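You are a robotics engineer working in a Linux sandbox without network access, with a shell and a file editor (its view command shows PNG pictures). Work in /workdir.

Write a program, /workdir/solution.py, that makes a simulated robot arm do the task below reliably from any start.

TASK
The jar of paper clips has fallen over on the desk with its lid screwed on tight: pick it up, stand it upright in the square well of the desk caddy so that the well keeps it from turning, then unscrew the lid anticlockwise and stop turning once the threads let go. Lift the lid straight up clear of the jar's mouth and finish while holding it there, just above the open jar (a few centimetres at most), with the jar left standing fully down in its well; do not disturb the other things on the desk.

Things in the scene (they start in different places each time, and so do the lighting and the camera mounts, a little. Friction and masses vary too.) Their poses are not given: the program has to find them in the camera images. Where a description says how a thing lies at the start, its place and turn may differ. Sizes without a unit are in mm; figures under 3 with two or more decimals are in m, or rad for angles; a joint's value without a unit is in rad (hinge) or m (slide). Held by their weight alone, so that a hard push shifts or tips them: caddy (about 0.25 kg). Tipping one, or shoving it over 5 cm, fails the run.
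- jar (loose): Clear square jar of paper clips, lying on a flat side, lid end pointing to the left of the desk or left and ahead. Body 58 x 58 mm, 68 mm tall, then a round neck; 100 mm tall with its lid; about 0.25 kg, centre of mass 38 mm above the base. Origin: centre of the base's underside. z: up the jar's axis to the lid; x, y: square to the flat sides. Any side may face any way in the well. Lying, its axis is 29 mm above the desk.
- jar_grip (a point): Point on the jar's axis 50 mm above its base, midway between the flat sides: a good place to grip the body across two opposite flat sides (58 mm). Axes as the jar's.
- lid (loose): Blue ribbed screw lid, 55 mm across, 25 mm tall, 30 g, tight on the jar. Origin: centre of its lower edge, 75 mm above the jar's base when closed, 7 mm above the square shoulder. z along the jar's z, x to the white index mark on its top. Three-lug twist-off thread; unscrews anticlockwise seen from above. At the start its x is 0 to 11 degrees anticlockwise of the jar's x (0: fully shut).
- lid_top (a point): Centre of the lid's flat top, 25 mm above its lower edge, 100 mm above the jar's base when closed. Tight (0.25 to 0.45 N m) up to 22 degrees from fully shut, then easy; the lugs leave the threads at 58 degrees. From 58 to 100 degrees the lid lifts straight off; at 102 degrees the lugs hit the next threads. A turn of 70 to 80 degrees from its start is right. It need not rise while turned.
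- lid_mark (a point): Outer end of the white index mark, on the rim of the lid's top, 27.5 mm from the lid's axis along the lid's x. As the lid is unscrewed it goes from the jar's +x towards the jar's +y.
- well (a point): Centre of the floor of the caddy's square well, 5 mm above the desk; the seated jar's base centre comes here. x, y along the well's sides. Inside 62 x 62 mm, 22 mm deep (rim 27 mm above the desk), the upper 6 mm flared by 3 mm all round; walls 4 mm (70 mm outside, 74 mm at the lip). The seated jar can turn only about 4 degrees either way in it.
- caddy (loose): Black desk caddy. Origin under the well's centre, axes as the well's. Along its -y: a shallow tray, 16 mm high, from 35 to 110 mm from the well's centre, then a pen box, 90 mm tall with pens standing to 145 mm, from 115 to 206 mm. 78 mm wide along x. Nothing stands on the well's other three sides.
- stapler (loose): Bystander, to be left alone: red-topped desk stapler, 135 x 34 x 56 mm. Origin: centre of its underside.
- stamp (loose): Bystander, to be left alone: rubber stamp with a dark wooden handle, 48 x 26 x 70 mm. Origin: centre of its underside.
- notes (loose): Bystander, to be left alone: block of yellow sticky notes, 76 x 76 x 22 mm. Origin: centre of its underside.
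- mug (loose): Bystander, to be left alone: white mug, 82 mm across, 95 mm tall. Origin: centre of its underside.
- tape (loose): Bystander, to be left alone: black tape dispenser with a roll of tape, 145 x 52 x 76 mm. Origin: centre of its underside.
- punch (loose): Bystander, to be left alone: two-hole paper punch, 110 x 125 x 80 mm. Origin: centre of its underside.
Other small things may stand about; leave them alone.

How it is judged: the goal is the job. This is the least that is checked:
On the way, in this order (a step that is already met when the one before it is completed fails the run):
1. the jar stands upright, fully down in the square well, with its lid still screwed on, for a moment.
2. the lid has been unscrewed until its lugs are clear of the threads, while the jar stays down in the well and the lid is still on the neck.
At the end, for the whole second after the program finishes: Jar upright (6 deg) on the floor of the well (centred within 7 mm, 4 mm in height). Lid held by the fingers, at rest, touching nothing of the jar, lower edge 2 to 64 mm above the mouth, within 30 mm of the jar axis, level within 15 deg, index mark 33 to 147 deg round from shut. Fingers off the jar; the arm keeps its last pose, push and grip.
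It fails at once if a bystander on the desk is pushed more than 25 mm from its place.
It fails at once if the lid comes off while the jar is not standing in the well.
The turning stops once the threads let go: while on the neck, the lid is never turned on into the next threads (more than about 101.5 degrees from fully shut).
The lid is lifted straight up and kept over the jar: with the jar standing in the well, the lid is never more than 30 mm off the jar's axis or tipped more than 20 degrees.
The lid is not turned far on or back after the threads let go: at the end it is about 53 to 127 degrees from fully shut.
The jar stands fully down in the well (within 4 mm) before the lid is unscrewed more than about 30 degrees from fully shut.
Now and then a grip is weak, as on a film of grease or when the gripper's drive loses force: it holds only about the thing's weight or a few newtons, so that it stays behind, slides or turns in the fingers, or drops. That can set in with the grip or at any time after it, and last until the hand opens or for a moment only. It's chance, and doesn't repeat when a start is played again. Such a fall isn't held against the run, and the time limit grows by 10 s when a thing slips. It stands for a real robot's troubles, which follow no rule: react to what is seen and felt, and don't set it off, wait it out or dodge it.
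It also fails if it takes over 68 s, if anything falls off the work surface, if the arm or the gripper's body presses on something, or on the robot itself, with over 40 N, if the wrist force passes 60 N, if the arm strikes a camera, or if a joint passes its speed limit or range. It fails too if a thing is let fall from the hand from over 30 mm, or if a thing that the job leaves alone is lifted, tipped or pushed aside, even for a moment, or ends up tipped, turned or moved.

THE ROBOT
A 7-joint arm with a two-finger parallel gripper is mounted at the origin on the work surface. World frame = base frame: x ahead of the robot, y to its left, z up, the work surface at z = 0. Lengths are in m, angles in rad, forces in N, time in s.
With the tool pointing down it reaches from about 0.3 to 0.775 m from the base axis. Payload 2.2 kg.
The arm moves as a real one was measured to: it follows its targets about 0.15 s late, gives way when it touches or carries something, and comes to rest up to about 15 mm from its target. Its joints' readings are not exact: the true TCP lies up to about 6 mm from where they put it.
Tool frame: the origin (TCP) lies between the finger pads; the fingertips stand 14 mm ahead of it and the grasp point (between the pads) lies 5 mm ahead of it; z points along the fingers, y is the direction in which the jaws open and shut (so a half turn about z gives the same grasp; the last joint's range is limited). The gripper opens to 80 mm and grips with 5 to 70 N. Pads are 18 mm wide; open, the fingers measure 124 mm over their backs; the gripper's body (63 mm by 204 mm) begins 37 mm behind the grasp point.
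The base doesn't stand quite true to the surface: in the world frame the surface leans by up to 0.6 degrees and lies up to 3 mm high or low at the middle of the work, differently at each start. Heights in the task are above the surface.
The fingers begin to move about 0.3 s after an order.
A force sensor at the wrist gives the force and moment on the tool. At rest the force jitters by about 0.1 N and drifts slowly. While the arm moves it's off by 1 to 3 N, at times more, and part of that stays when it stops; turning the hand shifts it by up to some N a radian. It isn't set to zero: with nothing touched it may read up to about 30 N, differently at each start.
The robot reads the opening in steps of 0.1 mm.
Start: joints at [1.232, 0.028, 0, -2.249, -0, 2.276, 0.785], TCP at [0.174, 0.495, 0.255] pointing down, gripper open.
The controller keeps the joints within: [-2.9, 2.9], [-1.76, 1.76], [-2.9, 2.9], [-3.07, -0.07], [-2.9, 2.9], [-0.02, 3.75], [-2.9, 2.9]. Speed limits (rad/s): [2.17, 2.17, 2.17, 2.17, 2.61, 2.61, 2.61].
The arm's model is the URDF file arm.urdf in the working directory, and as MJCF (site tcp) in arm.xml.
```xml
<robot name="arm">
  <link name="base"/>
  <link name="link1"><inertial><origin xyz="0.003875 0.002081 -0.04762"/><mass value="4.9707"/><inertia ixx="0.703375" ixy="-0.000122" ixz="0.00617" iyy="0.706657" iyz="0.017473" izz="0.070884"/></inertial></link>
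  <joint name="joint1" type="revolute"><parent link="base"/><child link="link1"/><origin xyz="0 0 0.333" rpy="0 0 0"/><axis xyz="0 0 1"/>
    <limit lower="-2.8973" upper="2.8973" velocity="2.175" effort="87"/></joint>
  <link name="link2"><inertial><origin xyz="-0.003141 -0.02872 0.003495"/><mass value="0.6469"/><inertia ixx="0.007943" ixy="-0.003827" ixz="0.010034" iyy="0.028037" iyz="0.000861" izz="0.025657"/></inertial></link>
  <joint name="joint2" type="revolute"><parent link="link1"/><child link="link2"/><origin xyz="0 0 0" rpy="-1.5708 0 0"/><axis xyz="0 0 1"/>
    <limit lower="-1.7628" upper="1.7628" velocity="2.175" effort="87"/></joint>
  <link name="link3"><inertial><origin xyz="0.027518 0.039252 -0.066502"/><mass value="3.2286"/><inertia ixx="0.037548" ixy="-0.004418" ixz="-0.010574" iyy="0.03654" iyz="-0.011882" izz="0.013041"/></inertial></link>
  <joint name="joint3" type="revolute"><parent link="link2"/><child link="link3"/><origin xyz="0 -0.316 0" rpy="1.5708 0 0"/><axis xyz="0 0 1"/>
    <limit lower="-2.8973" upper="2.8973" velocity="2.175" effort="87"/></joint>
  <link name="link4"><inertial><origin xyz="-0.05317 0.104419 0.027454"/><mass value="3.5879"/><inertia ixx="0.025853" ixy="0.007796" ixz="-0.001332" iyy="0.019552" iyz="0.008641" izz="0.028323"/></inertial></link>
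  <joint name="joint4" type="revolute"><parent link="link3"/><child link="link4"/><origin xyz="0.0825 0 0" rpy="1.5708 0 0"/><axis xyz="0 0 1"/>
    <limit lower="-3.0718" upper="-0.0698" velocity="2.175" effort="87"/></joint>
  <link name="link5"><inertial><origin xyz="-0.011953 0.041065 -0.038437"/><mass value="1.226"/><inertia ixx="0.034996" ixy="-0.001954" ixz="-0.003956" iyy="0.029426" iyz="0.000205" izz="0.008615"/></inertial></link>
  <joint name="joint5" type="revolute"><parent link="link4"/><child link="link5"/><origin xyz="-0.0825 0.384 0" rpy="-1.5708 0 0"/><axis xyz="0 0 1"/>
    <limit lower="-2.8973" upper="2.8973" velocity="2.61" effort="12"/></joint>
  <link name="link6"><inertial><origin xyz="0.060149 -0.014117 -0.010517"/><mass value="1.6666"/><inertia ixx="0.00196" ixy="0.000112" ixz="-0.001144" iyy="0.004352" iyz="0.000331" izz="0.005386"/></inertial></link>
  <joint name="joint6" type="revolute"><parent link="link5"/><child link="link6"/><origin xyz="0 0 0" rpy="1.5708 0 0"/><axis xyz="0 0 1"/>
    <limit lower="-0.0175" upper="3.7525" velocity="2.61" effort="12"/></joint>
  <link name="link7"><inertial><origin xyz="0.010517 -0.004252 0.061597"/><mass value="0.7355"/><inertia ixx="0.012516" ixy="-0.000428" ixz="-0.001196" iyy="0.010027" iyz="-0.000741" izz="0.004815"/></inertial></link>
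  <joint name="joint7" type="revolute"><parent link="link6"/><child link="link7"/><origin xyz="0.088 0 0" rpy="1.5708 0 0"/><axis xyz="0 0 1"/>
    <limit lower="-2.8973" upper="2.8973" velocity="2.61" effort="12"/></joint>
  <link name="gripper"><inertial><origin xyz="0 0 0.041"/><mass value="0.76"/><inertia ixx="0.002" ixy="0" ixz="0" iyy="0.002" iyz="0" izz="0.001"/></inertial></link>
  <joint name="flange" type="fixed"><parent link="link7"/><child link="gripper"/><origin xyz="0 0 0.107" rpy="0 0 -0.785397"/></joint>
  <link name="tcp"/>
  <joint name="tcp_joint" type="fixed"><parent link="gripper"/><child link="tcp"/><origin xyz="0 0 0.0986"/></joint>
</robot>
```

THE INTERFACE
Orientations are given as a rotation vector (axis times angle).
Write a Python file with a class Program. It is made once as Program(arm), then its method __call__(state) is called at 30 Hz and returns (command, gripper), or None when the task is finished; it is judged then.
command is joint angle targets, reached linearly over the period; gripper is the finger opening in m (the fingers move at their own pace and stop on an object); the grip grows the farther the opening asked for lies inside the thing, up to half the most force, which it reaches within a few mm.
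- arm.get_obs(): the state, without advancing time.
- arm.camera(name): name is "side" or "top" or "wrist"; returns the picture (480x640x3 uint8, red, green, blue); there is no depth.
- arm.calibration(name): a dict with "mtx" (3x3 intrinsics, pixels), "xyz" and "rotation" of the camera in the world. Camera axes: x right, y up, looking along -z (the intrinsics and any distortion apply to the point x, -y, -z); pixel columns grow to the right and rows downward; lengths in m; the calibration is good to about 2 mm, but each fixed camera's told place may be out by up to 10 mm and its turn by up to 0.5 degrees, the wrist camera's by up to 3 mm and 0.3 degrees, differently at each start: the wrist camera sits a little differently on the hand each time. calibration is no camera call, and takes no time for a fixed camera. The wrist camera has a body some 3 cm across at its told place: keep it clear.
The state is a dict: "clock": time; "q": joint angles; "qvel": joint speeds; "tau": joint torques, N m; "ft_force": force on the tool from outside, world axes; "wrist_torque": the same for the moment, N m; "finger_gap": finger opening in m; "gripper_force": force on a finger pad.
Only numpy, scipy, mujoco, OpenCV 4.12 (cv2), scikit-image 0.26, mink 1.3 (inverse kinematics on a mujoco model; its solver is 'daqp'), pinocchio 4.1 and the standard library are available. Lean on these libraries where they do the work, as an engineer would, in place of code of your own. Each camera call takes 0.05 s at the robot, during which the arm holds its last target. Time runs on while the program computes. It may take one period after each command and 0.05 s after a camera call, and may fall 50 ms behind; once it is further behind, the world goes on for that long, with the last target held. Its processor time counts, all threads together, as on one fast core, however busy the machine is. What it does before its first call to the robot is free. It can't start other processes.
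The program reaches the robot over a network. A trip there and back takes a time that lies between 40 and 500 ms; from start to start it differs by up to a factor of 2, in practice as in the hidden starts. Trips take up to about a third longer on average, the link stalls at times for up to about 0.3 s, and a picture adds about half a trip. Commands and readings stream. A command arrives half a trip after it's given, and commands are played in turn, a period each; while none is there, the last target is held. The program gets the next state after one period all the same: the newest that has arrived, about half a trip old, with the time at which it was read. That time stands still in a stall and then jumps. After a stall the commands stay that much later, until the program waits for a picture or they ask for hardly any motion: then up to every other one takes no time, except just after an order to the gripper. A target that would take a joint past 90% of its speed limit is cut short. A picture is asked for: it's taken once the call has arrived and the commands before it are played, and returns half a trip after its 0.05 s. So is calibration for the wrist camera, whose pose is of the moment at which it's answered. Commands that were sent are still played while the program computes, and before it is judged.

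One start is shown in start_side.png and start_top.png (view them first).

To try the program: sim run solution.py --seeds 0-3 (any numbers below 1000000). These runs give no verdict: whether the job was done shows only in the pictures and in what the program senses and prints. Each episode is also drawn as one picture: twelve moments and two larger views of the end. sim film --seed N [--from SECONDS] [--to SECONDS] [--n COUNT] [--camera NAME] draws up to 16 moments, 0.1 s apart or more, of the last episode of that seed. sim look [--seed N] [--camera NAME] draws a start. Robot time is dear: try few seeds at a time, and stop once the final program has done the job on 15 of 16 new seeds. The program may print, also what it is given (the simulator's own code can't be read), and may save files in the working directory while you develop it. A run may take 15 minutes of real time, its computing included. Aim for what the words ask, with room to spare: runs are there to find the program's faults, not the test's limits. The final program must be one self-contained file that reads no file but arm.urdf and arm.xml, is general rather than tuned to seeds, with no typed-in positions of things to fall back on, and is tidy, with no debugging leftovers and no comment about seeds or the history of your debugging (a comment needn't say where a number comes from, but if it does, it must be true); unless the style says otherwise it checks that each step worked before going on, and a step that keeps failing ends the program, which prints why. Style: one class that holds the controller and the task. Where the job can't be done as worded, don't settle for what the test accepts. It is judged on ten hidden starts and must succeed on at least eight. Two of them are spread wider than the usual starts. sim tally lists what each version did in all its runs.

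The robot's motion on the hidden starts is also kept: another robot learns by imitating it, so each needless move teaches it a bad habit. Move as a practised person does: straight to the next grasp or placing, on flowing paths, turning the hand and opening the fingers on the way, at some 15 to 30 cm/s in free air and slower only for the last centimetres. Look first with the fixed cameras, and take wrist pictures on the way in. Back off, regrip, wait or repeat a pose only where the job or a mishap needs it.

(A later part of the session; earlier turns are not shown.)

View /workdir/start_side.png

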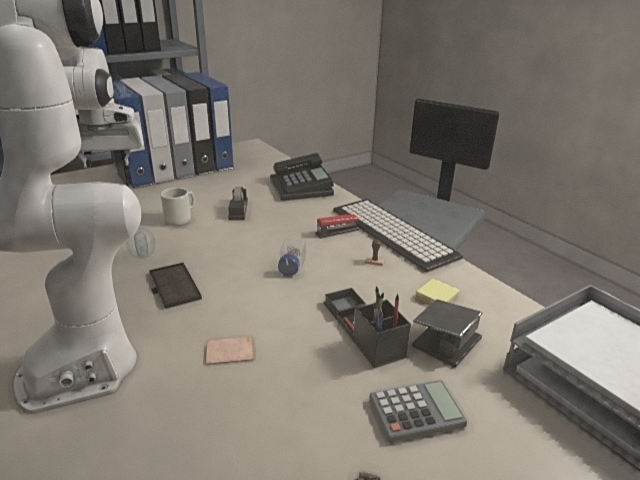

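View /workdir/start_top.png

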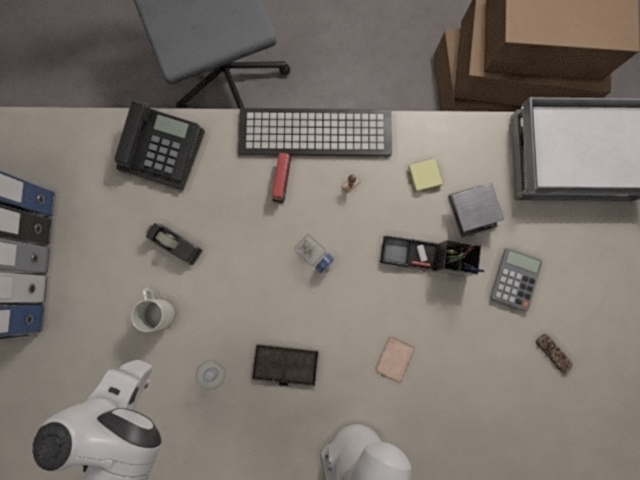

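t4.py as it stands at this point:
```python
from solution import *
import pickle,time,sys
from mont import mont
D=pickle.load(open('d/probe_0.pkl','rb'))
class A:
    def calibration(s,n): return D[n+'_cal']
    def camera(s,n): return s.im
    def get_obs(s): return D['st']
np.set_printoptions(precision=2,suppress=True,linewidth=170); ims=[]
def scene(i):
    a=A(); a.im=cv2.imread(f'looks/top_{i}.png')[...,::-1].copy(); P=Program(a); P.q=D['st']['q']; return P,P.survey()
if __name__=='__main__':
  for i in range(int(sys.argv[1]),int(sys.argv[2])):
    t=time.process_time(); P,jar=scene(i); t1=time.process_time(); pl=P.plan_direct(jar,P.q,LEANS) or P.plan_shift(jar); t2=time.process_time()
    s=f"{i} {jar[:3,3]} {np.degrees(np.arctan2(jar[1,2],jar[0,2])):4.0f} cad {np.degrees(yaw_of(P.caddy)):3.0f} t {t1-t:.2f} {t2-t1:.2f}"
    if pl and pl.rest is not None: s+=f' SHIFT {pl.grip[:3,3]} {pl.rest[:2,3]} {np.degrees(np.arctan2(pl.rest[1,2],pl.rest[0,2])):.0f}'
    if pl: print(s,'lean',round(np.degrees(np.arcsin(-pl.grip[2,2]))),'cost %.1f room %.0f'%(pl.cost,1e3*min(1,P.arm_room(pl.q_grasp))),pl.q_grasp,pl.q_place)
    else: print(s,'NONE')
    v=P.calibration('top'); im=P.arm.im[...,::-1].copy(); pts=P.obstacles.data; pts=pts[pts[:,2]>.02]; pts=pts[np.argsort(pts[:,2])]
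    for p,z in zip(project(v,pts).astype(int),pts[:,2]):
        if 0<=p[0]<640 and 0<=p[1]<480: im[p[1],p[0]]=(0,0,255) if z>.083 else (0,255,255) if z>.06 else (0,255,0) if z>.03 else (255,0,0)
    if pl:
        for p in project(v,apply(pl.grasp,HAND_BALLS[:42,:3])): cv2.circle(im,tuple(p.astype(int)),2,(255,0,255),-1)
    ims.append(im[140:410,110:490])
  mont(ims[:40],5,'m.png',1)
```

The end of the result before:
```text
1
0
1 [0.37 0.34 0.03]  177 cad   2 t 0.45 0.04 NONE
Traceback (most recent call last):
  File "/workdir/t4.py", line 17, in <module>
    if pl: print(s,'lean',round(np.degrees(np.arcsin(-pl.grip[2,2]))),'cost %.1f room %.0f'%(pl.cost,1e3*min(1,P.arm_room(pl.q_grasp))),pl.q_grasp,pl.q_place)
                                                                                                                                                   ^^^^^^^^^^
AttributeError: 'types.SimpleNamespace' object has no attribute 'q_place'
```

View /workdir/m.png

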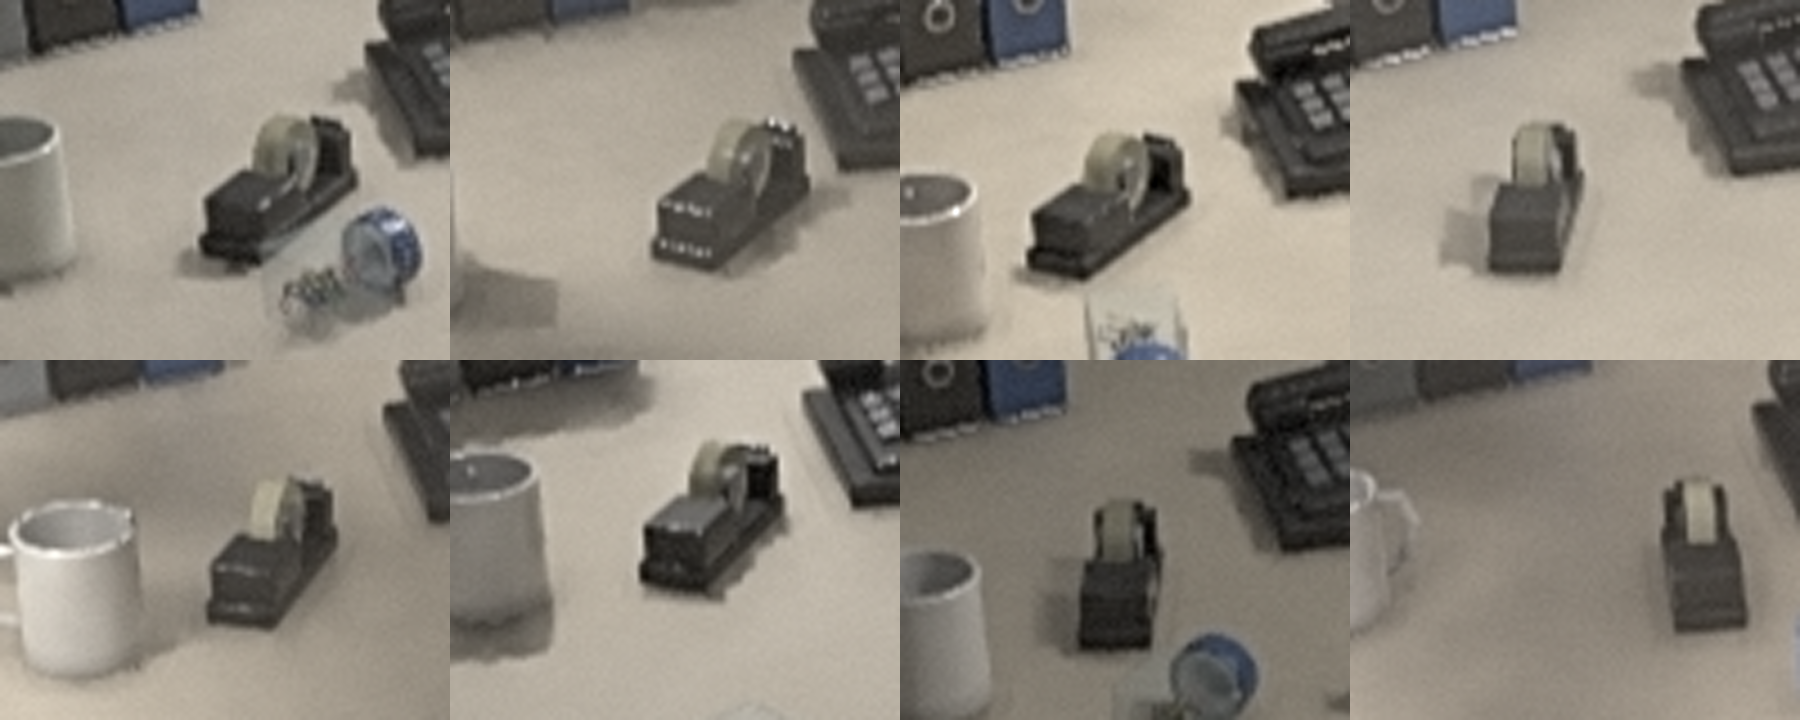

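```bash
cd /workdir; sed -i 's/pl.q_grasp,pl.q_place)/pl.q_grasp,getattr(pl,"q_place",""))/' t4.py; python t4.py 0 80 > o.txt; grep -c NONE o.txt; grep -c SHIFT o.txt; grep -E "NONE|SHIFT|lean (24|31)" o.txt
```

```text
1
19
1 [0.37 0.34 0.03]  177 cad   2 t 0.48 0.05 NONE
7 [0.59 0.33 0.03]    9 cad  -8 t 0.53 0.09 SHIFT [ 0.01  0.   -0.06] [0.53 0.28] -16 lean -14 cost 0.5 room 23 [ 0.77  0.63 -0.21 -2.1   0.07  2.94  1.17] 
9 [0.59 0.1  0.03]  -39 cad -14 t 0.48 0.02 lean 31 cost 4.5 room 21 [-0.09  0.83  0.19 -1.61  0.24  2.02 -1.76] [ 0.03  0.54  0.23 -1.96 -0.97  1.67  0.26]
10 [0.65 0.04 0.03]  -54 cad  -9 t 0.46 0.15 SHIFT [ 0.01  0.   -0.06] [0.58 0.15] -29 lean 0 cost 0.8 room 57 [ 0.6   0.74 -0.46 -1.88  0.52  2.5   1.54] 
11 [0.58 0.26 0.03]  153 cad   2 t 0.45 0.09 SHIFT [ 0.01  0.   -0.04] [0.55 0.24] 178 lean 0 cost 0.8 room 24 [ 0.7   0.8  -0.36 -1.72  0.41  2.44  1.38] 
12 [0.48 0.26 0.03] -156 cad   0 t 0.46 0.06 lean 31 cost 3.9 room 38 [ 0.63  0.63 -0.13 -2.45 -0.03  3.61  0.94] [ 0.94  0.49 -0.81 -2.3  -0.88  2.22  0.08]
14 [0.57 0.32 0.03]   30 cad -17 t 0.48 0.11 SHIFT [ 0.01  0.   -0.04] [0.51 0.26] 30 lean 0 cost 0.5 room 25 [ 0.74  0.65 -0.22 -1.96  0.25  2.58  0.61] 
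15 [0.52 0.34 0.03]  159 cad  10 t 0.48 0.11 SHIFT [0. 0. 0.] [0.52 0.26] -176 lean 0 cost 0.6 room 26 [ 0.85  0.71 -0.26 -1.91  0.32  2.57  1.52] 
16 [0.38 0.3  0.03]  168 cad   8 t 0.42 0.15 SHIFT [0. 0. 0.] [0.44 0.27] 168 lean -14 cost 0.4 room 34 [ 0.87  0.47 -0.21 -2.3   0.52  2.54  1.21] 
18 [0.64 0.16 0.03]  -12 cad   6 t 0.45 0.05 lean 31 cost 4.9 room 35 [ 0.13  1.11  0.09 -1.06  0.12  1.67 -2.01] [-0.04  0.29 -0.03 -2.38 -1.44  2.13  0.23]
19 [0.6  0.27 0.03]   51 cad  -2 t 0.43 0.04 lean 31 cost 5.3 room 25 [ 0.25  1.11  0.37 -1.11 -0.52  1.63 -2.55] [-0.1   0.35  0.25 -2.28 -1.19  1.88  0.27]
25 [0.6  0.04 0.03]  -36 cad   2 t 0.49 0.09 SHIFT [ 0.01  0.   -0.06] [ 0.59 -0.  ] -61 lean -14 cost 0.6 room 41 [ 0.62  0.57 -0.42 -2.27  0.16  2.96  1.53] 
27 [0.62 0.27 0.03]  -15 cad -18 t 0.58 0.04 lean 31 cost 4.4 room 27 [ 0.25  1.13  0.13 -1.03  0.18  1.7  -1.83] [ 0.95  1.02 -0.9  -1.6  -0.15  1.81 -0.25]
29 [0.61 0.08 0.03] -102 cad   1 t 0.51 0.08 SHIFT [ 0.01  0.   -0.04] [0.58 0.08] -102 lean -14 cost 0.8 room 28 [ 0.6   0.78 -0.4  -1.77  0.09  2.38 -0.35] 
32 [0.47 0.37 0.03]   75 cad   2 t 0.43 0.11 SHIFT [ 0.01  0.   -0.06] [0.46 0.33] 50 lean 14 cost 0.5 room 61 [ 0.89  0.59 -0.26 -2.05 -0.01  2.42  0.14] 
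33 [0.63 0.25 0.03]  -75 cad -14 t 0.49 0.12 SHIFT [ 0.01  0.   -0.06] [0.55 0.22] -100 lean 0 cost 0.9 room 29 [ 0.46  0.82 -0.   -1.61 -0.    2.43 -0.58] 
34 [0.51 0.37 0.03]   24 cad   5 t 0.53 0.12 SHIFT [ 0.01  0.   -0.06] [0.51 0.29] -1 lean 0 cost 0.4 room 52 [ 0.85  0.55 -0.18 -2.14  0.21  2.68  0.87] 
35 [0.59 0.14 0.03]   36 cad -13 t 0.40 0.03 lean 31 cost 6.6 room 14 [-0.01  0.94  0.39 -1.44 -0.48  1.77 -2.44] [-0.    0.41  0.29 -2.19 -0.97  1.72  0.34]
37 [0.59 0.22 0.03]  -81 cad   7 t 0.52 0.12 SHIFT [ 0.01  0.   -0.06] [0.54 0.22] -106 lean -14 cost 0.8 room 41 [ 0.62  0.76 -0.14 -1.73 -0.19  2.38 -0.28] 
39 [0.4  0.33 0.03]  165 cad   6 t 0.50 0.14 SHIFT [ 0.01  0.   -0.06] [0.43 0.29] -170 lean 0 cost 0.5 room 59 [ 0.87  0.56 -0.25 -2.15  0.29  2.67  1.45] 
40 [0.6  0.06 0.03]  -96 cad  11 t 0.46 0.13 SHIFT [ 0.01  0.   -0.06] [0.56 0.07] -121 lean -14 cost 2.1 room 15 [ 0.62  0.73 -0.4  -1.85  0.06  2.45 -0.43] 
41 [0.66 0.27 0.03]   36 cad  -9 t 0.51 0.08 SHIFT [ 0.01  0.   -0.06] [0.54 0.26] 86 lean -14 cost 0.7 room 34 [ 0.66  0.72 -0.26 -1.93  0.66  2.8   0.03] 
45 [0.61 0.18 0.03]   66 cad  11 t 0.49 0.01 lean 24 cost 9.3 room 10 [ 1.11  1.22 -0.99 -1.51  0.69  1.95  2.79] [ 1.06  0.44 -0.65 -2.34 -1.01  2.05  0.22]
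49 [0.62 0.15 0.03]  -57 cad   6 t 0.63 0.08 SHIFT [ 0.01  0.   -0.04] [0.57 0.15] -82 lean 0 cost 0.8 room 32 [ 0.73  0.73 -0.43 -1.88  0.49  2.5   1.77] 
56 [0.57 0.18 0.03]   93 cad   3 t 0.46 0.14 SHIFT [ 0.01  0.   -0.04] [0.54 0.18] 93 lean 14 cost 0.8 room 30 [ 0.67  0.64 -0.39 -2.03 -0.01  2.56 -0.49] 
61 [0.49 0.33 0.03]  141 cad   2 t 0.54 0.02 lean 31 cost 5.8 room 12 [ 1.48  0.86 -0.77 -2.1   0.04  2.79  2.34] [ 0.97  0.46 -0.82 -2.34 -0.93  2.23  0.1 ]
65 [0.51 0.01 0.03]  -48 cad -19 t 0.54 0.02 lean 31 cost 4.5 room 21 [-0.3   0.62  0.22 -2.02  0.28  2.21 -1.83] [-0.12  0.48  0.25 -2.06 -0.99  1.71  0.28]
68 [0.63 0.14 0.03]    3 cad  -6 t 0.38 0.09 SHIFT [ 0.01  0.   -0.06] [0.56 0.13] -22 lean -14 cost 0.6 room 51 [ 0.64  0.6  -0.31 -2.2   0.59  2.98  0.56] 
70 [0.61 0.28 0.03]   12 cad  -7 t 0.34 0.04 lean 24 cost 6.7 room 69 [ 0.39  1.05  0.04 -1.15  0.05  1.79 -2.18] [ 1.31  0.96 -1.22 -2.44 -0.36  2.47 -0.23]
71 [0.53 0.33 0.03]   24 cad  -9 t 0.36 0.12 SHIFT [ 0.01  0.   -0.06] [0.5  0.31] -1 lean 0 cost 0.4 room 76 [ 0.79  0.55 -0.2  -2.15  0.24  2.68  0.77] 
72 [0.66 0.01 0.03]  -12 cad  -8 t 0.56 0.02 lean 31 cost 5.0 room 22 [-0.04  1.14  0.04 -1.    0.06  1.61 -2.17] [ 0.03  0.4   0.28 -2.19 -1.    1.75  0.32]
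76 [0.62 0.29 0.03]   72 cad -17 t 0.45 0.03 lean 31 cost 5.9 room 22 [ 0.23  1.21  0.56 -1.02 -0.85  1.59 -2.77] [ 0.11  0.72  0.23 -1.65 -0.9   1.52  0.22]
```

View /workdir/m.png

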